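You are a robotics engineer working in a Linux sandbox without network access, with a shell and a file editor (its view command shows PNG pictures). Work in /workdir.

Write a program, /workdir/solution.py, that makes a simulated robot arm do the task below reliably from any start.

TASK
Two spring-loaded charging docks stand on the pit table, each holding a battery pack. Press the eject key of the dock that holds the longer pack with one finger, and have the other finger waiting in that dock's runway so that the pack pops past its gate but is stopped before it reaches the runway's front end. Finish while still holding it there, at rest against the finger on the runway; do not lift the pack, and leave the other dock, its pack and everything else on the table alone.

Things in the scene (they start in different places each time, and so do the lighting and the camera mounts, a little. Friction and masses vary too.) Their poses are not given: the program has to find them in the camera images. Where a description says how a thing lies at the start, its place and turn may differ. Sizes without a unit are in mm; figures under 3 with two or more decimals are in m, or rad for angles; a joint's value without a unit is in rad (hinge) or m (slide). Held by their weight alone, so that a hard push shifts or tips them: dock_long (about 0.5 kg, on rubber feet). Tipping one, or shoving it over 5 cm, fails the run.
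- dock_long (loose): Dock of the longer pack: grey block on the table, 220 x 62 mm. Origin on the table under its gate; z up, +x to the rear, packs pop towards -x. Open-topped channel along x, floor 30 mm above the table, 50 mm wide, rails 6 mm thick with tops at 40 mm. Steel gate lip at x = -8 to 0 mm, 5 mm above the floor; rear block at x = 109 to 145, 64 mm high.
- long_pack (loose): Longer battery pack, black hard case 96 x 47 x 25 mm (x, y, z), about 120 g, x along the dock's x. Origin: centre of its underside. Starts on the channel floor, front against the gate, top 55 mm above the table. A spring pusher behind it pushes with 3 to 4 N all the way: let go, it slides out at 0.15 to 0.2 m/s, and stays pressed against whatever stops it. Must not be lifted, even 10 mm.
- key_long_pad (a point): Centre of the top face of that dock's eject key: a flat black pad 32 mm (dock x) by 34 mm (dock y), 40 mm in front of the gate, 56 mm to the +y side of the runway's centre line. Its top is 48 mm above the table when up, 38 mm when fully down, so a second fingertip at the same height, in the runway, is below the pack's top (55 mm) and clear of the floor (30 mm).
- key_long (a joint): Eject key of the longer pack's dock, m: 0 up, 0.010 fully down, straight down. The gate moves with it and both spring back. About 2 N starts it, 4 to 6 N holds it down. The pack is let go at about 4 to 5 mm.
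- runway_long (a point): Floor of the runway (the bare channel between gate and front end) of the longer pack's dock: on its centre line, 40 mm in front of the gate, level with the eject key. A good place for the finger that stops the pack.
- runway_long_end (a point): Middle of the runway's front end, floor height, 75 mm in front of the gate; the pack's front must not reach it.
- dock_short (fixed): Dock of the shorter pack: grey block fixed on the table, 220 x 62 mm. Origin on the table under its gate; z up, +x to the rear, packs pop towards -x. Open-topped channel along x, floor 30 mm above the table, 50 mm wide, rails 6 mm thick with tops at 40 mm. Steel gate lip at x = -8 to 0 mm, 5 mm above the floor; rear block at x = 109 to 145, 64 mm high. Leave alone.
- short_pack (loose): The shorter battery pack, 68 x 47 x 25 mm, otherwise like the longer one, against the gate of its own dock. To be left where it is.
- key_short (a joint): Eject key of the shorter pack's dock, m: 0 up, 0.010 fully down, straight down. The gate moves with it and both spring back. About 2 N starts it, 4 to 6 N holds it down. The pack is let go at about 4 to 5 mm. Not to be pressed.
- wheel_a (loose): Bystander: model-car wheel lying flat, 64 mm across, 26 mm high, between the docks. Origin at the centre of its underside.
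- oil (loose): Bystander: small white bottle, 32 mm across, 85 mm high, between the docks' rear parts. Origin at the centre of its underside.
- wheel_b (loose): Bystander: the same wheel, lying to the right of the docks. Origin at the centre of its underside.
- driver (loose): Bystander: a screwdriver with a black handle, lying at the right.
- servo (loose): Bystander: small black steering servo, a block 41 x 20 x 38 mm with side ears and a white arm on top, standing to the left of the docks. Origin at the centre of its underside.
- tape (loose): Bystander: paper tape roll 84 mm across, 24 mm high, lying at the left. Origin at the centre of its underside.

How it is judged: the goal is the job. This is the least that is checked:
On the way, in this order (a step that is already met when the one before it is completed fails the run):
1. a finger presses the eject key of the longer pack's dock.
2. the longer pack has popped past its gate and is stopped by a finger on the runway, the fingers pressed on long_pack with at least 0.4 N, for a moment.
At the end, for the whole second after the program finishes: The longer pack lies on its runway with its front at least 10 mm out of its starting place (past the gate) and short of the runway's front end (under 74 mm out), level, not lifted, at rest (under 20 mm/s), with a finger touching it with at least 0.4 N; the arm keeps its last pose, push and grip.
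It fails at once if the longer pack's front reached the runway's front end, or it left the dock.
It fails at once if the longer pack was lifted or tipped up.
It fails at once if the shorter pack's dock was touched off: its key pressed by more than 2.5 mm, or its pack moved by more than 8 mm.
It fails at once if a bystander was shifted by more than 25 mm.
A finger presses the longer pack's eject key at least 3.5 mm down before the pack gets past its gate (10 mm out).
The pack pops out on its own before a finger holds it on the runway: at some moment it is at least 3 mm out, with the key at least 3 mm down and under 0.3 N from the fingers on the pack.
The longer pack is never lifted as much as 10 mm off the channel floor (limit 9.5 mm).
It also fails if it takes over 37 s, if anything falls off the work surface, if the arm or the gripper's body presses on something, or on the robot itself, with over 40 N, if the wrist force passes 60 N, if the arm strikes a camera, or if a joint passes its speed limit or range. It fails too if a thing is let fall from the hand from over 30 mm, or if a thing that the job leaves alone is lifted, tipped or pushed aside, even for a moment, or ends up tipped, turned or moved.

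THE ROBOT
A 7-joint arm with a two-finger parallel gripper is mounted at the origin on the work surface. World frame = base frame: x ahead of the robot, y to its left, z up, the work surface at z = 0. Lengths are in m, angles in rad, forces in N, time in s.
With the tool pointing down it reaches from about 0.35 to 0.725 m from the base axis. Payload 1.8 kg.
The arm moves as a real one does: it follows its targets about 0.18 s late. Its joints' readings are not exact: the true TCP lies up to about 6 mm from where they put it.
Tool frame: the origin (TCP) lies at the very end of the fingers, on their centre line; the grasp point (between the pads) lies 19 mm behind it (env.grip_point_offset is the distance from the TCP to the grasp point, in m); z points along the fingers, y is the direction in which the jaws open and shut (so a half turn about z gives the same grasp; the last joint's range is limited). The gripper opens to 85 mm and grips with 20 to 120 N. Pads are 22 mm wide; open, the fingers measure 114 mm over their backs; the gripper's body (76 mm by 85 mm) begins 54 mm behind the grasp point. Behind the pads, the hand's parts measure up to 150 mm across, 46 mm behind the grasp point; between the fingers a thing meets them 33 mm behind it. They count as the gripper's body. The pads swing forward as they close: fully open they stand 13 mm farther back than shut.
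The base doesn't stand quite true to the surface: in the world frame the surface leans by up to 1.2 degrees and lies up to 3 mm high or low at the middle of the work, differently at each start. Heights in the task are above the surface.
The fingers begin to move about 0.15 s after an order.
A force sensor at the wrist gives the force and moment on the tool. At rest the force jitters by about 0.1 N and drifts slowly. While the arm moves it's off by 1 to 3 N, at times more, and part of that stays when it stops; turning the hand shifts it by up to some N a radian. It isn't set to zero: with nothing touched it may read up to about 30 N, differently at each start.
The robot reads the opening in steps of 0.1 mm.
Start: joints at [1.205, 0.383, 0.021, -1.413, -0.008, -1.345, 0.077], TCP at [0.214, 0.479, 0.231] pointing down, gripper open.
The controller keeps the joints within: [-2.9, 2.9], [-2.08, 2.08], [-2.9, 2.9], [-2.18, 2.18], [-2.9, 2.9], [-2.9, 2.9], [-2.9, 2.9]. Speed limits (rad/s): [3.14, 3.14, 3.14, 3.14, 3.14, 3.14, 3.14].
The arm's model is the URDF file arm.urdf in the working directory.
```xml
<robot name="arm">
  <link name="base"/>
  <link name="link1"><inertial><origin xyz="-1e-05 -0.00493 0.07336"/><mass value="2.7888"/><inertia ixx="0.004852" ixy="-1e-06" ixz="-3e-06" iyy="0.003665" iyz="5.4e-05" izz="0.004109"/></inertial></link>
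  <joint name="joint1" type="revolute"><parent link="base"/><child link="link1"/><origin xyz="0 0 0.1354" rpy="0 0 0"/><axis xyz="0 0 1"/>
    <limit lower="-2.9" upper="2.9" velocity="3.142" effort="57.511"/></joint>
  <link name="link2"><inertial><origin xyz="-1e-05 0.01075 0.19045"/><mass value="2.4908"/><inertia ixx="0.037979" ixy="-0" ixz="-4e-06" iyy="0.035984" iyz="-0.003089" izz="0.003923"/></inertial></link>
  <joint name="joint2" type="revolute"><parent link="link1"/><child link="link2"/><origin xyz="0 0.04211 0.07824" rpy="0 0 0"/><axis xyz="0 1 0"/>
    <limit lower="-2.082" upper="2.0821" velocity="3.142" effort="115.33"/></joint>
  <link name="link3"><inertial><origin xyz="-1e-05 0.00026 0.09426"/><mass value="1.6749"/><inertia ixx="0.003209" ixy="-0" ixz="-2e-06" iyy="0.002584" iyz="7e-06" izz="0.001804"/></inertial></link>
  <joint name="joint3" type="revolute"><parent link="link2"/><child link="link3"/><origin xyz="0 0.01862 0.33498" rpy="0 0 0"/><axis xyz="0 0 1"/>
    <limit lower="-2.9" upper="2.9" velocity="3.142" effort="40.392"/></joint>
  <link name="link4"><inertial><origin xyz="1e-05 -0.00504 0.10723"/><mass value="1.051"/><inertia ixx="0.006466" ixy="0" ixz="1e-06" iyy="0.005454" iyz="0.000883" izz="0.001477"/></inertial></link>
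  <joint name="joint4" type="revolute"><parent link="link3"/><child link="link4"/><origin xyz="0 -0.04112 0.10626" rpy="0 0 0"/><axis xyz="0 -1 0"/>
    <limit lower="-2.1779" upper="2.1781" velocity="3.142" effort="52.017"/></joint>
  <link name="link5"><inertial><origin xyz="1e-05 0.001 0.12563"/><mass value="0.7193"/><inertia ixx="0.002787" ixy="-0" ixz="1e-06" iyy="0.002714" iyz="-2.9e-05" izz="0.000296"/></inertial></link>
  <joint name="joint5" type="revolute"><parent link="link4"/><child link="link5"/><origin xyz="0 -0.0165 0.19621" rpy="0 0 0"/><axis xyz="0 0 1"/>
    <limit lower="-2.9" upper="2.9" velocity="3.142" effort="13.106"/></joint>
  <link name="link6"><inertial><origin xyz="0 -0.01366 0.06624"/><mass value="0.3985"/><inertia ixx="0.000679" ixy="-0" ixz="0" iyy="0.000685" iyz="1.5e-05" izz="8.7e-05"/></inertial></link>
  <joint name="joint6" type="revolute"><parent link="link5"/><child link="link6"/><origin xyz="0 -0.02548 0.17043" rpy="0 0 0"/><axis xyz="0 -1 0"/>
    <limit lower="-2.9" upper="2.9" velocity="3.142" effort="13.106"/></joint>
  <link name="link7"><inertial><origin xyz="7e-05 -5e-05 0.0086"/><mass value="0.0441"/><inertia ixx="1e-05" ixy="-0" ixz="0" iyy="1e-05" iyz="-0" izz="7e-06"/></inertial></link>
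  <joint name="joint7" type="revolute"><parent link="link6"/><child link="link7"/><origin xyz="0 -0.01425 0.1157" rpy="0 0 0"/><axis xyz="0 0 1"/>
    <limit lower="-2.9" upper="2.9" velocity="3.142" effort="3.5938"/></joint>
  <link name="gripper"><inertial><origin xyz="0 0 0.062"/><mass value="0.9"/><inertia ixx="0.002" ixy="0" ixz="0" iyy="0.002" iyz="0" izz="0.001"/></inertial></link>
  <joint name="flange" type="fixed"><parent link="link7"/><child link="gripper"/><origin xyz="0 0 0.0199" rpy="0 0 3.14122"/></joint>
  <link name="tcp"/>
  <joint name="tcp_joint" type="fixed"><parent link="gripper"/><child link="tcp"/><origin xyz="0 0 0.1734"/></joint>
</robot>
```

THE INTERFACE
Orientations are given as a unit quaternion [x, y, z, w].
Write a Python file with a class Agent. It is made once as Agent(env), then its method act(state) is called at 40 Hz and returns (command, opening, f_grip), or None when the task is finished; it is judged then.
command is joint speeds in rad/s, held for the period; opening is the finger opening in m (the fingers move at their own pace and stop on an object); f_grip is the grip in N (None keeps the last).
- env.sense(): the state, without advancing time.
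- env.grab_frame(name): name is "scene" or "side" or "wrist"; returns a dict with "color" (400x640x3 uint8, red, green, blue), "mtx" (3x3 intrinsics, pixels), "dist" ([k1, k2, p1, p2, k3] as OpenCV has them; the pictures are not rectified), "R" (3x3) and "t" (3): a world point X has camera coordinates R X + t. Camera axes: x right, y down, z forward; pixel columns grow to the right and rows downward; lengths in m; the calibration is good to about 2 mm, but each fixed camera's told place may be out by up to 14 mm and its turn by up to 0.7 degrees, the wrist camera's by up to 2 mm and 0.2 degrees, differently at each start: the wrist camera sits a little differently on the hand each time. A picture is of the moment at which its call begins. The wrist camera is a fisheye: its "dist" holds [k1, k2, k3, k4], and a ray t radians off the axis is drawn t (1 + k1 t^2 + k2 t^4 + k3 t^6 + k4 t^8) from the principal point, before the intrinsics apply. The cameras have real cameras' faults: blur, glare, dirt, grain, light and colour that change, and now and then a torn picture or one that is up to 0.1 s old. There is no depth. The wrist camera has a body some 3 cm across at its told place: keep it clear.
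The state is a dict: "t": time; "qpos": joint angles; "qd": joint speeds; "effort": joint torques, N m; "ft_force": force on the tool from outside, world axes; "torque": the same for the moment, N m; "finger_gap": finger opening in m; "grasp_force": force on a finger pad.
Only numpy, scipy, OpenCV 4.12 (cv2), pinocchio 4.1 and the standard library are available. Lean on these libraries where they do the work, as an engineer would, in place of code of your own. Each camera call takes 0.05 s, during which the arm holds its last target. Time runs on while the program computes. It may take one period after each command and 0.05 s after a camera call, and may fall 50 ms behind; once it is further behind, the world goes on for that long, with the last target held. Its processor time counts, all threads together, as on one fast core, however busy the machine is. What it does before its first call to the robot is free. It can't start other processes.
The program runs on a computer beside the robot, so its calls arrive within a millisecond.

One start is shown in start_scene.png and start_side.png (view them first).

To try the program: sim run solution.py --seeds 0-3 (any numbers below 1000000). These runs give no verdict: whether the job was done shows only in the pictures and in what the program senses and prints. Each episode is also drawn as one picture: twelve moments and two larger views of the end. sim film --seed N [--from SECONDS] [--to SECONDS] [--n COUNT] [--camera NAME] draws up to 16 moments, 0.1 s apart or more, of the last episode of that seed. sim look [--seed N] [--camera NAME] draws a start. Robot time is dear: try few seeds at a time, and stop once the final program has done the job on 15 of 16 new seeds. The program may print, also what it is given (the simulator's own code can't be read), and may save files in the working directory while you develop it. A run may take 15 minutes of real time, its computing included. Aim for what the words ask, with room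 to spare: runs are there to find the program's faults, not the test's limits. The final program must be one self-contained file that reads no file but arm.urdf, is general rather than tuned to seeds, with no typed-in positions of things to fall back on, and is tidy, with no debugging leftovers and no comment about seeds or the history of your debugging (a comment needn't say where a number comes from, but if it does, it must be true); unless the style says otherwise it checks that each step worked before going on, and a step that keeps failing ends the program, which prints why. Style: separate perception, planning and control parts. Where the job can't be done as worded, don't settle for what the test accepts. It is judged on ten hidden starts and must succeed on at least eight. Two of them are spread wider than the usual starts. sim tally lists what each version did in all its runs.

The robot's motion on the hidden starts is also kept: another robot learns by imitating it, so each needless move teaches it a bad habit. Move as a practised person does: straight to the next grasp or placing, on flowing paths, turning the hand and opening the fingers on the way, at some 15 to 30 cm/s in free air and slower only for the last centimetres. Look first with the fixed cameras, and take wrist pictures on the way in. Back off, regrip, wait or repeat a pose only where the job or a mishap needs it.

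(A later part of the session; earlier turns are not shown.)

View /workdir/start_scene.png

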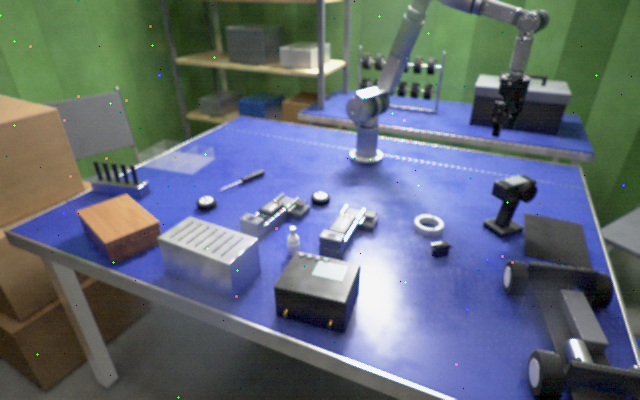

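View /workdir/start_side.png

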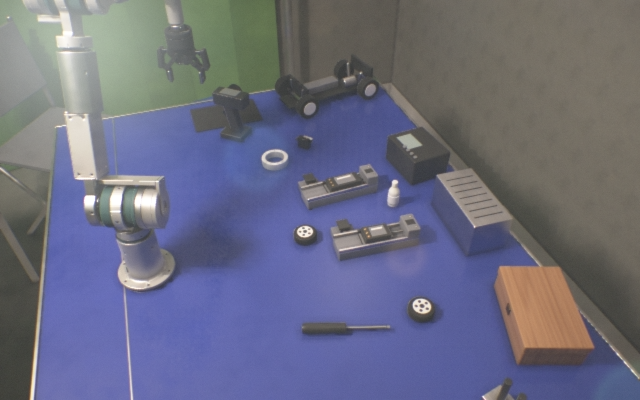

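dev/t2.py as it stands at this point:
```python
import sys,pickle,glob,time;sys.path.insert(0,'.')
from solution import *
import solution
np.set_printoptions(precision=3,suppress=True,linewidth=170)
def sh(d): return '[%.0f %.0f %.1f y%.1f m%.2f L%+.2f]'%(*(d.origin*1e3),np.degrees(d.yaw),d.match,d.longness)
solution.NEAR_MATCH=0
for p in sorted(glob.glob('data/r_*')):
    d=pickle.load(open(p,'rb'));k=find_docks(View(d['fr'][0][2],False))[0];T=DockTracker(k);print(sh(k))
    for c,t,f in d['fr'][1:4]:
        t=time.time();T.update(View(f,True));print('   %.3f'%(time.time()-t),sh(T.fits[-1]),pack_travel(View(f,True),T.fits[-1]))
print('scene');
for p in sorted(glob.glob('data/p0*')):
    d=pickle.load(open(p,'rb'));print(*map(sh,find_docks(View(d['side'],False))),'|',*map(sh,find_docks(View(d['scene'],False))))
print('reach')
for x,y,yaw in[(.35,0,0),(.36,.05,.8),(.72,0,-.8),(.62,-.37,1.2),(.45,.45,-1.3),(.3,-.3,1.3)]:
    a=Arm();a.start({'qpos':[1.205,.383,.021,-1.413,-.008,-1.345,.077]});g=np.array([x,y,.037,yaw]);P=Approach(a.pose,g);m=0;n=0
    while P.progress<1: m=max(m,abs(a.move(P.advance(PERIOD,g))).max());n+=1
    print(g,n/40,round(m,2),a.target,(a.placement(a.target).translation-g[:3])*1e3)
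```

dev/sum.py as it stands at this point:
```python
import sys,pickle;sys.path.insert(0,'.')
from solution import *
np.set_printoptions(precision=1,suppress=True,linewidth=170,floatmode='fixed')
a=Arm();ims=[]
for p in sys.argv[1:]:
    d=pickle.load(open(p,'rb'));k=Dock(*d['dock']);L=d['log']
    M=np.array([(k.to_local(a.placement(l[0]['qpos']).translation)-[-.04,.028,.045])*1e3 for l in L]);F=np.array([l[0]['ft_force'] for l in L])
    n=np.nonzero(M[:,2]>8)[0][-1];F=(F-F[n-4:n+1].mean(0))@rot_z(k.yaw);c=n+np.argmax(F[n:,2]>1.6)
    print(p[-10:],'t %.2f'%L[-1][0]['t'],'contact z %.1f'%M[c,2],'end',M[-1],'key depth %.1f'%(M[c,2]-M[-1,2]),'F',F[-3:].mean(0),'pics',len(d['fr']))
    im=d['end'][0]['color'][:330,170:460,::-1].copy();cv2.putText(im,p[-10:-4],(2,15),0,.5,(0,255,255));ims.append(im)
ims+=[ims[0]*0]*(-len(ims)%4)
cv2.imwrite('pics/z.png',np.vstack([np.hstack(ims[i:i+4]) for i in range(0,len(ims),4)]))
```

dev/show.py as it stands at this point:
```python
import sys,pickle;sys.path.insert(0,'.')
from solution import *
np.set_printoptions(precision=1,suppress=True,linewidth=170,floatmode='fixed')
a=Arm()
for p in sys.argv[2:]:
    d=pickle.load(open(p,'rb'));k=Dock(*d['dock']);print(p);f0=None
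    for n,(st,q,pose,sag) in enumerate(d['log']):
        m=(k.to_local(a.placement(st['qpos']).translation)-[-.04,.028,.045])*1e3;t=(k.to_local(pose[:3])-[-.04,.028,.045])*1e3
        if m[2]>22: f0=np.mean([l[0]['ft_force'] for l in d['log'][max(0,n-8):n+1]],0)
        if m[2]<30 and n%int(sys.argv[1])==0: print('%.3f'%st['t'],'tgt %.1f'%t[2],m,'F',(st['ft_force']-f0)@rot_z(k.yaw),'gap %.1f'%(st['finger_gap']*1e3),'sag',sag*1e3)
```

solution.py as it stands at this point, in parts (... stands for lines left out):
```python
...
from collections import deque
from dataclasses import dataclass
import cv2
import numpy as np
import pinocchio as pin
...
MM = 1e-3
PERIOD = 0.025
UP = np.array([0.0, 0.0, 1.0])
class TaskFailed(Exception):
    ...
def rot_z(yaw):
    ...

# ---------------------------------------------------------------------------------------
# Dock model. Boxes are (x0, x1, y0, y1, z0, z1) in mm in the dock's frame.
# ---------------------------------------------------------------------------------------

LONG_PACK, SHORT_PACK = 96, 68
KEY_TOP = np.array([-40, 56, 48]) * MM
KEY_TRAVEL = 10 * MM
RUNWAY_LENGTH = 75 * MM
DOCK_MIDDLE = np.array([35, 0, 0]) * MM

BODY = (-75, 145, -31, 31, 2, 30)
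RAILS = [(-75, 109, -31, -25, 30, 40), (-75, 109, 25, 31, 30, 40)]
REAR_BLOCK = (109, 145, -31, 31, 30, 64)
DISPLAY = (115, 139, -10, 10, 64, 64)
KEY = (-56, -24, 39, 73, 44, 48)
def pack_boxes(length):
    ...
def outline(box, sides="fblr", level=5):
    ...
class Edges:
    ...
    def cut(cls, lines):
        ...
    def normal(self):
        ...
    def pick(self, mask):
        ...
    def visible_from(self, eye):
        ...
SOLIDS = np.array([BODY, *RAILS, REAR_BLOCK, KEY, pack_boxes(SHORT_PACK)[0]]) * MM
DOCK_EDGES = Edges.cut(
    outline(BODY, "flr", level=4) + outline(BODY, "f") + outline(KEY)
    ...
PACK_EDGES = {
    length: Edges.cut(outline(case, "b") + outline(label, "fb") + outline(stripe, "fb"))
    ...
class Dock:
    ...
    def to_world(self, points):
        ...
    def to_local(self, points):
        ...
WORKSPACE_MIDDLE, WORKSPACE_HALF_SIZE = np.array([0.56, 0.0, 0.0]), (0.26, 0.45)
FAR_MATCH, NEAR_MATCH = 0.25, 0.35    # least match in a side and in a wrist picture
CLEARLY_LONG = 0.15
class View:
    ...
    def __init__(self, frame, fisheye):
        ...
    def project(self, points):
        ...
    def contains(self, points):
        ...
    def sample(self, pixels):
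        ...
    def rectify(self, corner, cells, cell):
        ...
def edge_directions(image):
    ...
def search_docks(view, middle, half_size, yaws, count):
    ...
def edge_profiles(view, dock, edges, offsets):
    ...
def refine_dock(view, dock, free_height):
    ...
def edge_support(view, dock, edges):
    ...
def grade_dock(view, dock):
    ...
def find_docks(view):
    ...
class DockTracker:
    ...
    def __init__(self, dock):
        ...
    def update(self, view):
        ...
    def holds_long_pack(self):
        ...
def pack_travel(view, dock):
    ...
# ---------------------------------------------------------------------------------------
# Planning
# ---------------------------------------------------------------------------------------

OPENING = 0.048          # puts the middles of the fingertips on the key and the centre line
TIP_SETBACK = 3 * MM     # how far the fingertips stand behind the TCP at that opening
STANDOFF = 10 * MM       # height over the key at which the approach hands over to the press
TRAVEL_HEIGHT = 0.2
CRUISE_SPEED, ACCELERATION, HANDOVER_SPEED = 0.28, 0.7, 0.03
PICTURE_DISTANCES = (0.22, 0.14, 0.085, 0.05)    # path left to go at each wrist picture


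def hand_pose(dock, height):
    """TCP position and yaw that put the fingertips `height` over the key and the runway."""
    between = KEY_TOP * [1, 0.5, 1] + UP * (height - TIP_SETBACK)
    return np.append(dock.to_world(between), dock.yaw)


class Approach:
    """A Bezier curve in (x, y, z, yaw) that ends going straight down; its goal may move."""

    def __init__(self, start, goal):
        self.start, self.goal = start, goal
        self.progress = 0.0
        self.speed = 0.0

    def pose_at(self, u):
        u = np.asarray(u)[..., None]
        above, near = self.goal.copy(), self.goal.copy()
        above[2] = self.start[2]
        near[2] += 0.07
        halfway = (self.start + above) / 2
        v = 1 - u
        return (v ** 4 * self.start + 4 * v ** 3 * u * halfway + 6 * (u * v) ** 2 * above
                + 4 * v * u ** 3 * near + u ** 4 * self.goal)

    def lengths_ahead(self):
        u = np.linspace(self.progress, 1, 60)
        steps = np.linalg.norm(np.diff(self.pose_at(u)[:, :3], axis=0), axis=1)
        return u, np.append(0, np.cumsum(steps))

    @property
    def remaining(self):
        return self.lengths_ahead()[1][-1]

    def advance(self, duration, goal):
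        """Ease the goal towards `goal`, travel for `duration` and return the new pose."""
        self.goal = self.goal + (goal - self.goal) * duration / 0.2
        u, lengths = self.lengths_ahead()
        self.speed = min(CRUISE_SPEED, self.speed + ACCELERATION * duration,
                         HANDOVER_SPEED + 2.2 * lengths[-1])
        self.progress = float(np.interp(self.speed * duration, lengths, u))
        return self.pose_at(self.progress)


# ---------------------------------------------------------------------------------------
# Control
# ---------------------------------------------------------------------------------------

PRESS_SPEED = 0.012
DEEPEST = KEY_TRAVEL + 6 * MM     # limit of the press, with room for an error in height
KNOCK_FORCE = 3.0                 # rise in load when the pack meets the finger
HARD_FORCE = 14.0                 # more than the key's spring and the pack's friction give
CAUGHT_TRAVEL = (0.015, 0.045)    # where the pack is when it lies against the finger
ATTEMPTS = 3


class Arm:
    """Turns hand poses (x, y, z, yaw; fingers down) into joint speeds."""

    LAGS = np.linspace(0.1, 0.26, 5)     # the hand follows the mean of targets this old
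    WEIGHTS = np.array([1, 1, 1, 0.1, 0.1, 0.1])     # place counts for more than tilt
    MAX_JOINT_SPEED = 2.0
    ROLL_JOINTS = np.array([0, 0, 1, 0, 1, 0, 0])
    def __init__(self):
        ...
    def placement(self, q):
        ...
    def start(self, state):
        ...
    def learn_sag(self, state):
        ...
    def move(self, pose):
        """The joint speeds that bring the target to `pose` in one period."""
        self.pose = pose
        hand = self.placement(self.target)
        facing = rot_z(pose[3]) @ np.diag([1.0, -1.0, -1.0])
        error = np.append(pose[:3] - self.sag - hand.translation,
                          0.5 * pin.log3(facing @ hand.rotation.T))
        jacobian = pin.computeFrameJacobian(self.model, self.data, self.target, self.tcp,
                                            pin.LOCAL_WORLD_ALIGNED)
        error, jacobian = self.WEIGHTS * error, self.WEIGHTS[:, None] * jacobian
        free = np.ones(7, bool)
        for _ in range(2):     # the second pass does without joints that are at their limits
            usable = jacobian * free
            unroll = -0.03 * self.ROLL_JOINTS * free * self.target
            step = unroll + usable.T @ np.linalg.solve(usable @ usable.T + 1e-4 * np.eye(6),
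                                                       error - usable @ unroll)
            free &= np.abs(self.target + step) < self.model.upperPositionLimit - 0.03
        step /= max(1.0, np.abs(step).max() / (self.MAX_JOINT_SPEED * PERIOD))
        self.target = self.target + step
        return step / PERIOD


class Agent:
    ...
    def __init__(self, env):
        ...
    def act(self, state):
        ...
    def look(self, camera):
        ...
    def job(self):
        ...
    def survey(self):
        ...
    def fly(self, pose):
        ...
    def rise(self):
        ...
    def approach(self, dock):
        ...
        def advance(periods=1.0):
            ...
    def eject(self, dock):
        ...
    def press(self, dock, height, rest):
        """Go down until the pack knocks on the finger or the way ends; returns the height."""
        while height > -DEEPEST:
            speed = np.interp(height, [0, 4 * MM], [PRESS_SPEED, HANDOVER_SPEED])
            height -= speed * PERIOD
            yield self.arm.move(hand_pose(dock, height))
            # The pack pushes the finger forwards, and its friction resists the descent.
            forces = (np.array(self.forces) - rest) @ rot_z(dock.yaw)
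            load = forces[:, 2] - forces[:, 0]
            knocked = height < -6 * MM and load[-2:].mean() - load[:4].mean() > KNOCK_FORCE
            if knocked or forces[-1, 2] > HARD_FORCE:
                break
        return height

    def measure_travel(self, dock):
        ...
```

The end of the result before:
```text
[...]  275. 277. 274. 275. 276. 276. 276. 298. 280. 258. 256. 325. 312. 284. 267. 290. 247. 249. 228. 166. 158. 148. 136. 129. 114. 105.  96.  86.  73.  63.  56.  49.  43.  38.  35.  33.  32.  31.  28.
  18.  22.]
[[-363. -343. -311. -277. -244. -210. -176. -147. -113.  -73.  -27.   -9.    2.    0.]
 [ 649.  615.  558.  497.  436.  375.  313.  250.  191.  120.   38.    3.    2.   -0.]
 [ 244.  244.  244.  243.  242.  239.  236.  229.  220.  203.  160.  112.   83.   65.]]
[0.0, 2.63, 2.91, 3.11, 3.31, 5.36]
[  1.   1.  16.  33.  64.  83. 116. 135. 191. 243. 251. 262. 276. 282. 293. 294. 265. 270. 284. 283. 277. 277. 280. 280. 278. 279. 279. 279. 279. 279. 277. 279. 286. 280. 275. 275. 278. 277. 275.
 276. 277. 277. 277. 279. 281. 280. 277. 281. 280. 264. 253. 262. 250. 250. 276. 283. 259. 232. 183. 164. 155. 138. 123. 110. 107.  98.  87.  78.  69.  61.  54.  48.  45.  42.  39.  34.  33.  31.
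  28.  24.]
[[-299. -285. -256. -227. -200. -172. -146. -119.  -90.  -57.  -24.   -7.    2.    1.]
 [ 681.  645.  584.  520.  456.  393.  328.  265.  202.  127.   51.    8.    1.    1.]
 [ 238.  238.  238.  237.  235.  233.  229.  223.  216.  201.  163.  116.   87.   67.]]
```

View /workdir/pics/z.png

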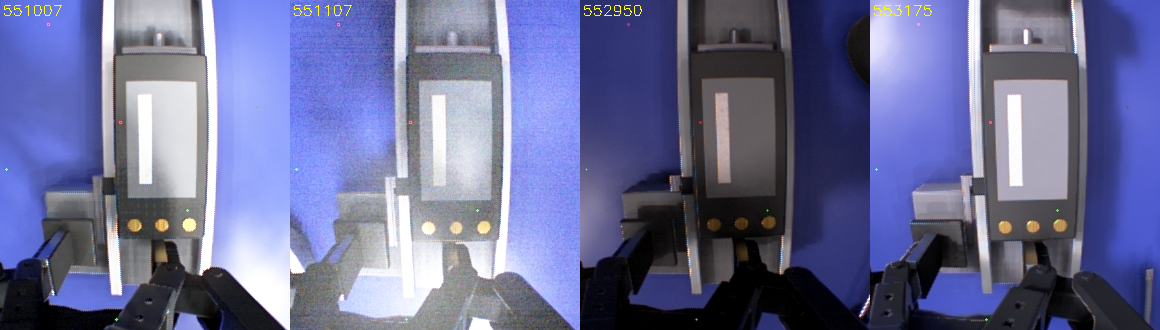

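```bash
cd /workdir; cat > dev/qd.py <<'E'
import sys,pickle,numpy as np
np.set_printoptions(precision=2,suppress=True,linewidth=200)
for p in sys.argv[1:]:
    L=pickle.load(open(p,'rb'))['log'];t=np.array([l[0]['t'] for l in L]);qd=np.array([l[0]['qd'] for l in L]);c=np.diff([l[1] for l in L],axis=0)*40
    print(p,'meas',abs(qd).max(0),'cmd',abs(c).max(0));n,j=np.unravel_index(abs(qd).argmax(),qd.shape)
    if abs(qd).max()>1.3:
        s=slice(max(1,n-14),n+14);print(' joint',j+1,'\n t',t[s],'\n qd',qd[s,j],'\n cmd',c[s.start-1:s.stop-1,j],'\n err',np.array([l[0]['qpos'][j]-l[1][j] for l in L])[s]*100)
E
python3 dev/qd.py data/r_* old/r_* data/p1_* 2>&1
```

```text
data/r_1799216551007.pkl meas [0.45 0.4  0.24 0.29 0.13 0.37 0.56] cmd [0.69 0.59 0.26 0.49 0.15 0.53 0.76]
data/r_1799216551107.pkl meas [0.45 0.28 0.27 0.24 0.2  0.47 0.49] cmd [0.61 0.43 0.39 0.39 0.18 0.79 0.68]
data/r_1799216552950.pkl meas [0.74 0.48 0.23 0.46 0.33 0.4  0.34] cmd [1.06 0.71 0.25 0.52 0.22 0.49 0.49]
data/r_1799216553175.pkl meas [0.66 0.45 0.23 0.4  0.21 0.34 0.34] cmd [0.89 0.65 0.23 0.52 0.1  0.42 0.33]
old/r_1799216342203.pkl meas [0.46 0.33 0.29 0.29 0.24 0.51 2.11] cmd [0.62 0.5  0.31 0.58 0.19 0.91 0.85]
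 joint 7 
 t [3.   3.02 3.05 3.08 3.1  3.12 3.15 3.17 3.2  3.23 3.25 3.27 3.3  3.33 3.35 3.38 3.4  3.42 3.45 3.48 3.5  3.52 3.55 3.58 3.6  3.62 3.65 3.67] 
 qd [-0.12  0.09  0.08  0.08  0.07  0.07  0.06  0.06  0.06 -0.05  0.05  0.05  0.05  0.05  2.11  0.    0.03  0.04  0.04  0.03  0.03  0.03  0.03  0.03  0.03  0.03  0.03  0.03] 
 cmd [0.04 0.04 0.04 0.04 0.04 0.04 0.03 0.03 0.03 0.03 0.03 0.03 0.03 0.03 0.03 0.03 0.03 0.03 0.03 0.03 0.03 0.03 0.03 0.03 0.02 0.02 0.02 0.02] 
 err [-1.63 -1.66 -1.55 -1.45 -1.36 -1.27 -1.19 -1.12 -1.06 -0.98 -0.93 -0.88 -0.83 -0.79  0.37  0.65  0.59  0.61  0.63  0.64  0.65  0.66  0.67  0.68  0.69  0.7   0.71  0.72]
old/r_1799216343250.pkl meas [0.54 0.31 0.24 0.2  0.31 0.42 0.54] cmd [0.85 0.5  0.26 0.29 0.15 0.57 0.38]
old/r_1799216344988.pkl meas [0.89 0.55 0.36 0.54 0.34 0.37 0.5 ] cmd [1.31 0.86 0.31 0.6  0.4  0.52 0.7 ]
data/p1_1799215993571.pkl meas [1.02 0.38 0.5  0.52 0.51 0.35 0.62] cmd [0.97 0.4  0.39 0.53 0.21 0.4  0.61]
data/p1_1799215993887.pkl meas [0.8  0.26 0.4  0.4  0.3  0.35 0.23] cmd [0.74 0.26 0.26 0.4  0.1  0.39 0.23]
data/p1_1799215994129.pkl meas [0.95 0.37 0.47 0.51 0.45 0.35 0.81] cmd [0.96 0.39 0.37 0.52 0.18 0.39 0.79]
```

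```bash
cd /workdir; cat > dev/bl.py <<'E'
import sys,pickle,numpy as np
np.set_printoptions(precision=0,suppress=True,linewidth=220)
for p in sys.argv[1:]:
    L=pickle.load(open(p,'rb'))['log'];q=np.array([l[0]['qpos'][6] for l in L])*1e3;T=np.array([l[1][6] for l in L])*1e3
    s=slice(-(90 if 'r_17992165' in p or 'data' in p else 120),None,3)
    print(p,'\n tgt',(T-T[-1])[s],'\n q  ',(q-T[-1])[s])
E
python3 dev/bl.py data/r_* old/r_*
```

```text
data/r_1799216551007.pkl 
 tgt [-255. -214. -167. -122.  -89.  -70.  -60.  -53.  -48.  -44.  -40.  -37.  -34.  -32.  -29.  -27.  -24.  -22.  -20.  -17.  -15.  -13.  -11.   -9.   -8.   -6.   -4.   -3.   -2.   -0.] 
 q   [-366. -328. -287. -223. -164. -135.  -96.  -81.  -71.  -63.  -56.  -51.  -47.  -44.  -41.  -38.  -35.  -33.  -30.  -28.  -25.  -35.  -29.  -25.  -21.  -18.   -1.   -1.    1.    2.]
data/r_1799216551107.pkl 
 tgt [-201. -162. -128. -102.  -85.  -76.  -70.  -65.  -60.  -55.  -51.  -47.  -43.  -41.  -38.  -35.  -31.  -28.  -25.  -22.  -20.  -17.  -15.  -12.  -10.   -8.   -6.   -4.   -2.   -1.] 
 q   [-298. -240. -212. -163. -140. -109.  -96.  -86.  -78.  -73.  -67.  -63.  -58.  -54.  -51.  -48.  -44.  -41.  -38.  -35.  -32.  -40.  -34.  -30.  -26.  -22.  -19.   -3.   -1.    1.]
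data/r_1799216552950.pkl 
 tgt [ -94. -101. -114. -109. -108.  -99.  -94.  -86.  -79.  -73.  -68.  -64.  -59.  -55.  -50.  -46.  -41.  -37.  -33.  -30.  -26.  -23.  -19.  -16.  -13.  -11.   -8.   -5.   -3.   -1.] 
 q   [ -53.  -70.  -83. -100. -106. -108. -107. -100.  -95.  -88.  -82.  -75.  -70.  -64.  -59.  -55.  -50.  -45.  -41.  -37.  -33.  -29.  -25.  -22.  -18.  -15.    0.    3.    6.    8.]
data/r_1799216553175.pkl 
 tgt [-86. -83. -75. -70. -64. -59. -55. -51. -48. -44. -41. -38. -35. -32. -29. -27. -24. -21. -19. -17. -15. -13. -11.  -9.  -8.  -6.  -4.  -3.  -2.  -0.] 
 q   [-98. -98. -95. -91. -83. -77. -71. -65. -60. -56. -52. -48. -44. -41. -38. -35. -32. -29. -26. -23. -21. -19. -17. -14. -12. -10.  -8.   6.   7.   8.]
old/r_1799216342203.pkl 
 tgt [-345. -291. -232. -191. -149. -117. -102.  -94.  -88.  -82.  -77.  -72.  -67.  -63.  -59.  -56.  -52.  -48.  -45.  -41.  -38.  -35.  -32.  -29.  -27.  -24.  -22.  -20.  -18.  -16.  -14.  -12.  -10.   -9.   -7.   -5.
   -4.   -3.   -2.   -0.] 
 q   [-465. -416. -344. -302. -229. -195. -143. -122. -106.  -94.  -85.  -79.  -75.  -70.  -66.  -63.  -59.  -55.  -52.  -48.  -45.  -42.  -49.  -44.  -39.  -34.  -30.  -13.  -11.   -9.   -7.   -5.   -3.   -1.    1.    2.
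    4.    5.    7.    8.]
old/r_1799216343250.pkl 
 tgt [-180. -165. -145. -127. -105.  -90.  -79.  -72.  -67.  -62.  -58.  -54.  -50.  -47.  -45.  -42.  -39.  -36.  -34.  -31.  -29.  -26.  -24.  -22.  -20.  -18.  -16.  -14.  -13.  -11.  -10.   -9.   -7.   -6.   -5.   -4.
   -3.   -2.   -1.   -0.] 
 q   [-247. -210. -194. -178. -152. -126. -113. -101.  -90.  -82.  -76.  -70.  -65.  -61.  -58.  -54.  -52.  -49.  -46.  -43.  -40.  -39.  -45.  -40.  -36.  -32.  -29.  -13.  -12.  -10.   -8.   -7.   -6.   -4.   -3.   -2.
   -1.   -0.    1.    2.]
old/r_1799216344988.pkl 
 tgt [-147. -152. -146. -139. -133. -127. -121. -116. -110. -104.  -98.  -92.  -87.  -81.  -76.  -71.  -67.  -62.  -58.  -53.  -49.  -45.  -42.  -38.  -35.  -32.  -29.  -26.  -23.  -21.  -18.  -16.  -14.  -11.   -9.   -7.
   -6.   -4.   -2.   -1.] 
 q   [-112. -139. -149. -153. -153. -150. -145. -138. -131. -124. -118. -111. -105.  -99.  -93.  -87.  -82.  -77.  -72.  -67.  -62.  -58.  -54.  -50.  -46.  -42.  -38.  -24.  -21.  -18.  -16.  -13.  -11.   -9.   -6.   -4.
   -2.   -0.    2.    3.]
```

```bash
cd /workdir; python3 - <<'E'
s=open('solution.py').read()
def rep(a,b):
    global s
    assert s.count(a)==1,a
    s=s.replace(a,b)
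rep('''    """TCP position and yaw that put the fingertips `height` over the key and the runway."""
''','''    """TCP position and yaw that put the fingertips `height` over the key and the runway.

    The hand turns slightly as it goes down, against the twist that the pack will give it.
    That takes up the play in the last joint, which the knock would otherwise whip through.
    """
''')
rep("return np.append(dock.to_world(between), dock.yaw)","return np.append(dock.to_world(between), dock.yaw - TWIST_RATE * (height + RELEASE_DEPTH))")
rep("TRAVEL_HEIGHT = 0.2\n","TWIST_RATE = 3.0         # rad of hand turn for each m of the press\nTRAVEL_HEIGHT = 0.2\n")
rep("KEY_TRAVEL = 10 * MM\n","KEY_TRAVEL, RELEASE_DEPTH = 10 * MM, 5 * MM\n")
rep("height < -6 * MM and load[-2:].mean() - load[:4].mean() > KNOCK_FORCE","height < -RELEASE_DEPTH and rise > KNOCK_FORCE")
rep("            knocked =","            rise = load[-2:].mean() - load[:4].mean()\n            knocked =")
rep("unroll = -0.03 * self.ROLL_JOINTS * free * self.target","unroll = -4 * sweep * self.ROLL_JOINTS * free * self.target")
rep('''        self.pose = pose
        hand''','''        sweep = np.linalg.norm(pose[:2] - self.pose[:2])
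        self.pose = pose
        hand''')
rep("    ROLL_JOINTS = np.array([0, 0, 1, 0, 1, 0, 0])","    ROLL_JOINTS = np.array([0, 0, 1, 0, 1, 0, 0])    # eased to zero while the hand travels")
open('solution.py','w').write(s)
E
OMP_NUM_THREADS=1 python3 dev/t2.py | sed -n '/reach/,$p'; mv data/r_* old/;cat solution.py dev/wrap.py > dev/run.py; sim run dev/run.py --seeds 3-6 | grep -v 'wrist z';  python3 dev/sum.py data/r_*; python3 dev/bl.py data/r_*;python3 dev/qd.py data/r_*
```

```text
reach
[0.35  0.    0.037 0.   ] 2.925 0.65 [ 0.379  0.359 -0.329 -2.137  0.184 -0.671 -0.074] [-0.     0.     0.001]
[0.36  0.05  0.037 0.8  ] 2.775 0.66 [ 0.453  0.364 -0.259 -2.114  0.146 -0.68  -0.703] [-0.     0.     0.001]
[ 0.72   0.     0.037 -0.8  ] 3.6 0.56 [ 0.096  1.015 -0.121 -0.855  0.107 -1.277  0.802] [ 0. -0.  0.]
[ 0.62  -0.37   0.037  1.2  ] 4.425 0.75 [-0.486  0.997 -0.003 -0.87   0.003 -1.274 -1.688] [ 0. -0.  0.]
[ 0.45   0.45   0.037 -1.3  ] 2.075 2.0 [ 1.014  0.875 -0.336 -1.209  0.288 -1.104  1.961] [ 0. -0.  0.]
[ 0.3   -0.3    0.037  1.3  ] 3.875 1.36 [-0.403  0.509 -0.391 -1.915  0.271 -0.769 -2.246] [-0.001  0.     0.001]
seed 3: ran (6.82 s, 0.19 s of it while the program computed)
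  peaks (forces smoothed over 0.04 s; joint_speed as a share of its limit): {'wrist_N': 9.5, 'joint_speed': 0.32}
  printed:
    [595 -222 -0.0 y4.1 m0.65 L+0.33] [426 196 -0.0 y-12.8 m0.40 L-1.15]
     travel 0.030000000000000002
    /workdir/data/r_1799216664792.pkl
seed 4: ran (5.2 s, 0.12 s of it while the program computed)
  peaks (forces smoothed over 0.04 s; joint_speed as a share of its limit): {'wrist_N': 9.19, 'joint_speed': 0.41}
  printed:
    [574 257 -0.0 y-17.8 m0.50 L+0.88] [517 -244 -0.0 y3.8 m0.67 L-0.80]
     travel 0.031000000000000003
    /workdir/data/r_1799216662003.pkl
seed 5: ran (6.35 s, 0.1 s of it while the program computed)
  peaks (forces smoothed over 0.04 s; joint_speed as a share of its limit): {'wrist_N': 9.42, 'joint_speed': 0.9}
  printed:
    [502 -254 0.0 y-8.4 m0.60 L+0.81] [532 331 0.0 y-11.7 m0.51 L-1.00]
     travel 0.029
    /workdir/data/r_1799216663426.pkl
seed 6: ran (5.09 s, 0.09 s of it while the program computed)
  peaks (forces smoothed over 0.04 s; joint_speed as a share of its limit): {'wrist_N': 9.22, 'joint_speed': 0.85}
  printed:
    [492 260 0.0 y-5.0 m0.48 L+0.90] [476 -122 0.0 y8.4 m0.56 L-0.92]
     travel 0.028
    /workdir/data/r_1799216662733.pkl
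seed 3 drawn, picture: /workdir/pics/film_24_3.png
seed 4 drawn, picture: /workdir/pics/film_24_4.png
seed 5 drawn, picture: /workdir/pics/film_24_5.png
seed 6 drawn, picture: /workdir/pics/film_24_6.png
4 run
662003.pkl t 3.75 contact z 2.6 end [-1.3  1.1 -4.9] key depth 7.5 F [-2.9 -0.1  8.3] pics 6
662733.pkl t 3.64 contact z -0.4 end [ 0.1  1.4 -7.7] key depth 7.3 F [-2.8 -0.3  7.9] pics 6
663426.pkl t 4.90 contact z 3.1 end [ 0.2 -1.0 -5.0] key depth 8.1 F [-3.1  1.6  8.0] pics 6
664792.pkl t 5.37 contact z -0.4 end [-0.4 -0.5 -8.3] key depth 7.9 F [-1.3  1.3  9.3] pics 6
data/r_1799216662003.pkl 
 tgt [-182. -135.  -92.  -39.    3.   29.   41.   45.   46.   46.   45.   45.   45.   44.   44.   43.   41.   35.   28.   23.   18.   15.   12.   10.    7.    5.    2.    0.    0.    0.] 
 q   [-291. -255. -212. -140. -104.  -43.  -15.   19.   29.   36.   39.   41.   41.   41.   41.   41.   41.   40.   37.   33.   28.   18.    8.    7.    5.    4.    2.   13.   10.    8.]
data/r_1799216662733.pkl 
 tgt [-33.   7.  33.  50.  56.  57.  57.  56.  56.  55.  54.  53.  52.  50.  44.  38.  32.  27.  23.  20.  18.  15.  13.  10.   8.   5.   2.   0.   0.   0.] 
 q   [-139.  -82.  -52.   -5.   27.   39.   47.   51.   52.   52.   52.   52.   51.   50.   49.   46.   42.   37.   31.   26.   17.    9.    8.    7.    6.    5.    3.   14.   11.    9.]
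data/r_1799216663426.pkl 
 tgt [61. 56. 49. 40. 43. 44. 50. 51. 52. 53. 52. 51. 49. 48. 46. 44. 43. 37. 31. 24. 19. 16. 13. 10.  8.  5.  3.  0.  0.  0.] 
 q   [110.  91.  77.  65.  51.  46.  44.  44.  48.  50.  52.  54.  54.  54.  54.  53.  51.  49.  47.  43.  37.  32.  27.  22.  19.  16.  14.  23.  21.  19.]
data/r_1799216664792.pkl 
 tgt [50. 56. 58. 60. 60. 59. 58. 57. 56. 55. 55. 54. 49. 43. 37. 32. 28. 25. 22. 20. 17. 15. 12. 10.  7.  5.  2.  0.  0.  0.] 
 q   [33. 38. 41. 47. 51. 54. 56. 57. 57. 57. 57. 56. 55. 54. 50. 46. 40. 35. 31. 27. 24. 22. 26. 25. 20. 16. 13. 12.  9.  8.]
data/r_1799216662003.pkl meas [0.45 0.4  0.25 0.29 0.16 0.32 0.59] cmd [0.73 0.59 0.27 0.48 0.12 0.52 0.8 ]
data/r_1799216662733.pkl meas [0.45 0.28 0.28 0.24 0.21 0.47 0.53] cmd [0.64 0.44 0.34 0.38 0.18 0.79 0.73]
data/r_1799216663426.pkl meas [0.74 0.49 0.24 0.46 0.26 0.41 2.84] cmd [1.15 0.7  0.25 0.52 0.19 0.48 0.44]
 joint 7 
 t [4.3  4.33 4.35 4.38 4.4  4.42 4.45 4.47 4.5  4.53 4.55 4.58 4.6  4.62 4.65 4.67 4.7  4.72 4.75 4.78 4.8  4.83 4.85 4.88 4.9 ] 
 qd [-0.07 -0.06 -0.06 -0.06 -0.05 -0.05 -0.05 -0.04 -0.04 -0.05 -0.04 -0.04 -0.04 -0.01  2.84 -0.07 -0.03 -0.03 -0.03 -0.03 -0.02 -0.02 -0.02 -0.02 -0.02] 
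 cmd [-0.04 -0.04 -0.04 -0.03 -0.03 -0.03 -0.03 -0.03 -0.03 -0.03 -0.03 -0.03 -0.03 -0.03 -0.03 -0.03 -0.02 -0.01 -0.   -0.   -0.   -0.   -0.   -0.    0.  ] 
 err [1.44 1.37 1.31 1.26 1.21 1.18 1.15 1.12 1.11 1.09 1.1  1.09 1.09 1.11 1.95 2.39 2.24 2.21 2.13 2.05 1.98 1.92 1.87 1.82 1.78]
data/r_1799216664792.pkl meas [0.66 0.45 0.23 0.4  0.21 0.33 0.38] cmd [0.95 0.65 0.24 0.51 0.09 0.41 0.32]
```

```bash
cd /workdir; python3 - <<'E'
s=open('solution.py').read()
def rep(a,b):
    global s
    assert s.count(a)==1,a
    s=s.replace(a,b)
a=s.index("    The hand turns slightly");b=s.index("class Approach")
s=s[:a]+'''    The way down slants towards the runway's front, so that the key's friction twists the
    hand as the pack will. That takes up the play in the last joint, which the pack's knock
    would otherwise whip through at close to the joint's speed limit.
    """
    offset = [PRESS_SLANT * (height + RELEASE_DEPTH), 0, height - TIP_SETBACK]
    return np.append(dock.to_world(KEY_TOP * [1, 0.5, 1] + offset), dock.yaw)


'''+s[b:]
rep("TWIST_RATE = 3.0         # rad of hand turn for each m of the press","PRESS_SLANT = 0.5        # forward travel of the press per unit of depth")
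open('solution.py','w').write(s)
E
mv data/r_* old/;cat solution.py dev/wrap.py > dev/run.py; sim run dev/run.py --seeds 3-6 | grep -v 'wrist z';  python3 dev/sum.py data/r_*; python3 dev/bl.py data/r_*;python3 dev/qd.py data/r_*; python3 dev/show.py 2 $(ls data/r_* | head -2)
```

```text
seed 3: ran (6.73 s, 0.11 s of it while the program computed)
  peaks (forces smoothed over 0.04 s; joint_speed as a share of its limit): {'wrist_N': 7.48, 'joint_speed': 0.43}
  printed:
    [595 -222 -0.0 y4.1 m0.65 L+0.33] [426 196 -0.0 y-12.8 m0.40 L-1.15]
     travel 0.031000000000000003
    /workdir/data/r_1799216722336.pkl
seed 4: ran (5.23 s, 0.11 s of it while the program computed)
  peaks (forces smoothed over 0.04 s; joint_speed as a share of its limit): {'wrist_N': 6.68, 'joint_speed': 0.18}
  printed:
    [574 257 -0.0 y-17.8 m0.50 L+0.88] [517 -244 -0.0 y3.8 m0.67 L-0.80]
     travel 0.027
    /workdir/data/r_1799216720237.pkl
seed 5: ran (6.37 s, 0.09 s of it while the program computed)
  peaks (forces smoothed over 0.04 s; joint_speed as a share of its limit): {'wrist_N': 7.0, 'joint_speed': 0.31}
  printed:
    [502 -254 0.0 y-8.4 m0.60 L+0.81] [532 331 0.0 y-11.7 m0.51 L-1.00]
     travel 0.027
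    /workdir/data/r_1799216722337.pkl
seed 6: ran (5.03 s, 0.11 s of it while the program computed)
  peaks (forces smoothed over 0.04 s; joint_speed as a share of its limit): {'wrist_N': 7.27, 'joint_speed': 0.24}
  printed:
    [492 260 0.0 y-5.0 m0.48 L+0.90] [476 -122 0.0 y8.4 m0.56 L-0.92]
     travel 0.027
    /workdir/data/r_1799216720526.pkl
seed 3 drawn, picture: /workdir/pics/film_28_3.png
seed 4 drawn, picture: /workdir/pics/film_28_4.png
seed 5 drawn, picture: /workdir/pics/film_28_5.png
seed 6 drawn, picture: /workdir/pics/film_28_6.png
4 run
720237.pkl t 3.78 contact z 2.7 end [ 2.4 -0.2 -5.0] key depth 7.7 F [1.1 0.8 6.3] pics 6
720526.pkl t 3.58 contact z 1.5 end [ 2.1  0.8 -6.5] key depth 8.0 F [1.0 0.3 5.8] pics 6
722336.pkl t 5.28 contact z 0.1 end [-1.3 -0.2 -8.8] key depth 8.9 F [2.2 0.5 6.3] pics 6
722337.pkl t 4.92 contact z 2.7 end [ 1.7 -1.2 -5.1] key depth 7.8 F [0.6 0.8 5.9] pics 6
data/r_1799216720237.pkl 
 tgt [-203. -162. -120.  -72.  -36.  -15.   -6.   -3.   -3.   -3.   -4.   -4.   -5.   -5.   -6.   -6.   -5.   -4.   -4.   -3.   -2.   -2.   -2.   -1.   -1.   -1.   -0.    0.    0.    0.] 
 q   [-308. -272. -233. -169. -135.  -81.  -56.  -26.  -17.  -11.   -9.   -8.   -8.   -8.   -8.   -8.   -9.   -9.   -9.   -9.   -9.  -10.   -9.   -7.   -6.   -5.   -5.   -3.   -3.   -3.]
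data/r_1799216720526.pkl 
 tgt [-125.  -94.  -54.  -27.   -7.    0.    2.    1.    0.   -1.   -1.   -2.   -3.   -4.   -6.   -5.   -4.   -3.   -3.   -2.   -2.   -2.   -1.   -1.   -1.   -1.   -0.   -0.   -0.   -0.] 
 q   [-222. -187. -133. -106.  -61.  -41.  -17.   -9.   -5.   -3.   -3.   -3.   -4.   -5.   -6.   -8.   -9.   -9.   -9.   -9.   -9.   -9.   -8.   -8.   -6.   -6.   -5.   -3.   -4.   -3.]
data/r_1799216722336.pkl 
 tgt [ 7. 13. 16. 17. 17. 17. 16. 14. 13. 12. 11. 10.  9.  8.  7.  6.  5.  5.  4.  4.  3.  3.  2.  2.  1.  1.  0.  0.  0.  0.] 
 q   [-8. -4. -1.  5.  9. 12. 14. 14. 14. 14. 14. 13. 12. 11. 10.  9.  8.  7.  6.  7.  6. 14. 11.  9.  7.  5.  4.  3.  3.  3.]
data/r_1799216722337.pkl 
 tgt [20. 15. 10.  1.  6.  8. 12. 14. 16. 16. 16. 15. 13. 12. 10.  9.  8.  7.  5.  4.  3.  3.  2.  2.  1.  1.  0.  0.  0.  0.] 
 q   [67. 49. 35. 25. 11.  7.  7.  8. 11. 14. 16. 17. 18. 18. 18. 16. 15. 13. 12. 11. 10. 12. 16. 15. 12. 11.  9.  8.  8.  8.]
data/r_1799216720237.pkl meas [0.45 0.41 0.24 0.3  0.12 0.33 0.54] cmd [0.72 0.6  0.26 0.5  0.12 0.52 0.72]
data/r_1799216720526.pkl meas [0.45 0.29 0.27 0.22 0.35 0.46 0.75] cmd [0.65 0.44 0.32 0.36 0.18 0.77 0.66]
data/r_1799216722336.pkl meas [0.65 0.45 0.23 0.39 0.19 0.34 1.34] cmd [0.94 0.65 0.23 0.52 0.08 0.4  0.33]
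 joint 7 
 t [4.68 4.71 4.73 4.76 4.78 4.81 4.83 4.86 4.88 4.91 4.93 4.96 4.98 5.01 5.03 5.06 5.08 5.11 5.13 5.16 5.18 5.21 5.23 5.26 5.28] 
 qd [-0.04 -0.03 -0.03 -0.03 -0.01 -0.02 -0.02 -0.02 -0.   -0.03 -0.02 -0.01 -0.02 -0.03  1.34 -0.1   0.02 -0.    0.    0.   -0.    0.02 -0.01 -0.   -0.  ] 
 cmd [-0.01 -0.01 -0.01 -0.01 -0.01 -0.01 -0.01 -0.01 -0.01 -0.01 -0.01 -0.01 -0.01 -0.01 -0.01 -0.01 -0.   -0.   -0.   -0.   -0.   -0.   -0.   -0.    0.  ] 
 err [0.94 0.87 0.81 0.76 0.7  0.66 0.62 0.58 0.54 0.5  0.45 0.42 0.39 0.37 0.51 0.34 0.33 0.34 0.34 0.34 0.34 0.32 0.33 0.32 0.33]
data/r_1799216722337.pkl meas [0.73 0.48 0.23 0.46 0.21 0.4  0.96] cmd [1.13 0.7  0.25 0.51 0.18 0.47 0.43]
data/r_1799216720237.pkl
2.508 tgt 15.7 [ 7.9 -1.5 27.3] F [-0.2 -0.4  0.1] gap 48.0 sag [ 5.4 -6.7  2.7]
2.558 tgt 13.6 [ 7.7 -1.2 23.7] F [-0.1 -0.1 -0.1] gap 48.0 sag [ 5.4 -6.8  2.6]
2.608 tgt 11.8 [ 7.5 -0.8 20.5] F [-0.1 -0.0  0.8] gap 48.0 sag [ 5.4 -6.9  2.6]
2.658 tgt 10.1 [ 7.3 -0.5 17.7] F [0.0 0.2 0.8] gap 48.0 sag [ 5.3 -6.9  2.5]
2.708 tgt 9.3 [ 7.0 -0.1 15.3] F [ 0.0  0.4 -0.2] gap 48.0 sag [ 5.3 -6.9  2.4]
2.758 tgt 7.8 [ 6.6  0.3 13.1] F [-0.5  0.4  0.7] gap 48.0 sag [ 5.3 -6.9  2.4]
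2.808 tgt 6.3 [ 6.2  0.7 11.4] F [-0.2  0.3  0.3] gap 48.0 sag [ 5.3 -6.9  2.4]
2.858 tgt 4.8 [5.8 0.9 9.8] F [ 0.3  0.0 -0.2] gap 48.0 sag [ 5.3 -6.9  2.4]
2.908 tgt 3.3 [5.1 1.2 8.3] F [-0.1  0.8  1.0] gap 48.0 sag [ 5.3 -6.9  2.4]
2.958 tgt 2.0 [4.4 1.4 6.7] F [-0.5  1.3  0.2] gap 48.0 sag [ 5.3 -6.9  2.4]
3.008 tgt 1.0 [3.7 1.5 5.1] F [-0.6  1.2 -0.2] gap 48.0 sag [ 5.3 -6.9  2.4]
3.058 tgt 0.2 [4.1 0.4 3.7] F [ 0.5 -0.1 -0.2] gap 48.0 sag [ 5.3 -6.9  2.4]
3.108 tgt -0.4 [4.0 0.1 2.7] F [-0.4  0.4  2.5] gap 48.0 sag [ 5.3 -6.9  2.4]
3.158 tgt -1.0 [4.1 0.1 2.2] F [-0.2  0.2  3.5] gap 48.0 sag [ 5.3 -6.9  2.4]
3.208 tgt -1.6 [4.0 0.1 1.4] F [0.7 0.8 3.3] gap 48.0 sag [ 5.3 -6.9  2.4]
3.258 tgt -2.2 [4.0 0.1 0.5] F [0.7 0.1 2.9] gap 48.0 sag [ 5.3 -6.9  2.4]
3.308 tgt -2.8 [ 3.9  0.1 -0.3] F [ 0.7 -0.0  4.0] gap 48.0 sag [ 5.3 -6.9  2.4]
3.358 tgt -3.4 [ 3.9  0.1 -1.1] F [0.7 0.4 4.3] gap 48.0 sag [ 5.3 -6.9  2.4]
3.408 tgt -4.0 [ 3.9  0.1 -1.8] F [1.1 0.5 4.2] gap 48.0 sag [ 5.3 -6.9  2.4]
3.458 tgt -4.6 [ 3.8  0.0 -2.5] F [2.0 1.1 3.4] gap 48.0 sag [ 5.3 -6.9  2.4]
3.508 tgt -5.2 [ 3.7 -0.1 -3.2] F [1.5 1.9 4.1] gap 48.0 sag [ 5.3 -6.9  2.4]
3.558 tgt -5.8 [ 2.6 -0.2 -3.8] F [-0.8  0.8  5.8] gap 48.0 sag [ 5.3 -6.9  2.4]
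3.608 tgt -5.8 [ 2.6 -0.2 -3.9] F [0.5 1.9 6.9] gap 48.0 sag [ 5.3 -6.9  2.4]
3.658 tgt -5.8 [ 2.5 -0.2 -4.1] F [0.9 1.1 6.3] gap 48.0 sag [ 5.3 -6.9  2.4]
3.708 tgt -5.8 [ 2.4 -0.2 -4.5] F [1.3 1.0 6.8] gap 48.0 sag [ 5.3 -6.9  2.4]
3.758 tgt -5.8 [ 2.4 -0.2 -4.9] F [0.9 1.4 6.7] gap 48.0 sag [ 5.3 -6.9  2.4]
data/r_1799216720526.pkl
2.258 tgt 14.9 [ 8.7 -0.6 26.9] F [-0.3 -0.2  0.3] gap 48.0 sag [ 4.6 -3.6  6.0]
2.308 tgt 12.9 [ 8.0  0.6 23.2] F [-0.0  0.3  0.5] gap 48.0 sag [ 4.6 -3.6  6.0]
2.358 tgt 11.1 [ 7.1  1.9 20.0] F [-0.8  0.2  0.4] gap 48.0 sag [ 4.6 -3.4  6.0]
2.408 tgt 10.0 [ 6.0  3.5 17.0] F [-0.7  1.5 -0.6] gap 48.0 sag [ 4.5 -3.0  5.9]
2.458 tgt 8.5 [ 6.5  2.7 14.6] F [ 0.1 -0.5  0.7] gap 48.0 sag [ 4.5 -3.0  5.9]
2.508 tgt 7.0 [ 6.9  2.2 12.6] F [ 0.6 -0.8  1.0] gap 48.0 sag [ 4.5 -3.0  5.9]
2.558 tgt 5.5 [ 6.9  1.9 10.8] F [ 0.5 -0.3  0.9] gap 48.0 sag [ 4.5 -3.0  5.9]
2.608 tgt 4.0 [6.6 1.9 9.1] F [0.0 0.0 1.1] gap 48.0 sag [ 4.5 -3.0  5.9]
2.658 tgt 2.6 [6.2 1.8 7.5] F [0.2 0.2 1.4] gap 48.0 sag [ 4.5 -3.0  5.9]
2.708 tgt 1.5 [5.7 1.6 6.0] F [-0.0  0.2  0.0] gap 48.0 sag [ 4.5 -3.0  5.9]
2.758 tgt 0.6 [5.2 1.5 4.4] F [-0.1 -0.3  0.1] gap 48.0 sag [ 4.5 -3.0  5.9]
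2.808 tgt -0.1 [4.7 1.2 3.0] F [-0.4 -1.2  0.6] gap 48.0 sag [ 4.5 -3.0  5.9]
2.858 tgt -0.7 [4.3 1.1 1.8] F [-0.2 -0.2  2.0] gap 48.0 sag [ 4.5 -3.0  5.9]
2.908 tgt -1.3 [4.4 1.1 1.2] F [-0.6 -0.0  3.1] gap 48.0 sag [ 4.5 -3.0  5.9]
2.958 tgt -1.9 [4.3 1.1 0.4] F [-0.2 -0.4  2.9] gap 48.0 sag [ 4.5 -3.0  5.9]
3.008 tgt -2.5 [ 4.3  1.1 -0.3] F [-0.1 -0.0  3.5] gap 48.0 sag [ 4.5 -3.0  5.9]
3.058 tgt -3.1 [ 4.3  1.1 -1.1] F [0.2 0.2 3.9] gap 48.0 sag [ 4.5 -3.0  5.9]
3.108 tgt -3.7 [ 4.2  1.1 -1.8] F [ 0.2 -0.1  4.0] gap 48.0 sag [ 4.5 -3.0  5.9]
3.158 tgt -4.3 [ 4.2  1.1 -2.5] F [0.5 0.4 4.3] gap 48.0 sag [ 4.5 -3.0  5.9]
3.208 tgt -4.9 [ 4.1  1.1 -3.0] F [1.6 0.2 4.9] gap 48.0 sag [ 4.5 -3.0  5.9]
3.258 tgt -5.5 [ 4.1  1.1 -3.5] F [2.2 0.5 4.1] gap 48.0 sag [ 4.5 -3.0  5.9]
3.308 tgt -6.1 [ 4.0  1.0 -4.1] F [2.6 0.8 3.9] gap 48.0 sag [ 4.5 -3.0  5.9]
3.358 tgt -6.7 [ 2.6  0.9 -4.9] F [0.5 1.0 6.4] gap 48.0 sag [ 4.5 -3.0  5.9]
3.408 tgt -6.7 [ 2.4  0.8 -5.4] F [0.3 1.0 7.1] gap 48.0 sag [ 4.5 -3.0  5.9]
3.458 tgt -6.7 [ 2.3  0.8 -5.7] F [1.2 0.5 7.2] gap 48.0 sag [ 4.5 -3.0  5.9]
3.508 tgt -6.7 [ 2.2  0.8 -6.1] F [1.6 0.2 6.6] gap 48.0 sag [ 4.5 -3.0  5.9]
3.558 tgt -6.7 [ 2.1  0.8 -6.4] F [ 1.4 -0.0  6.6] gap 48.0 sag [ 4.5 -3.0  5.9]
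```

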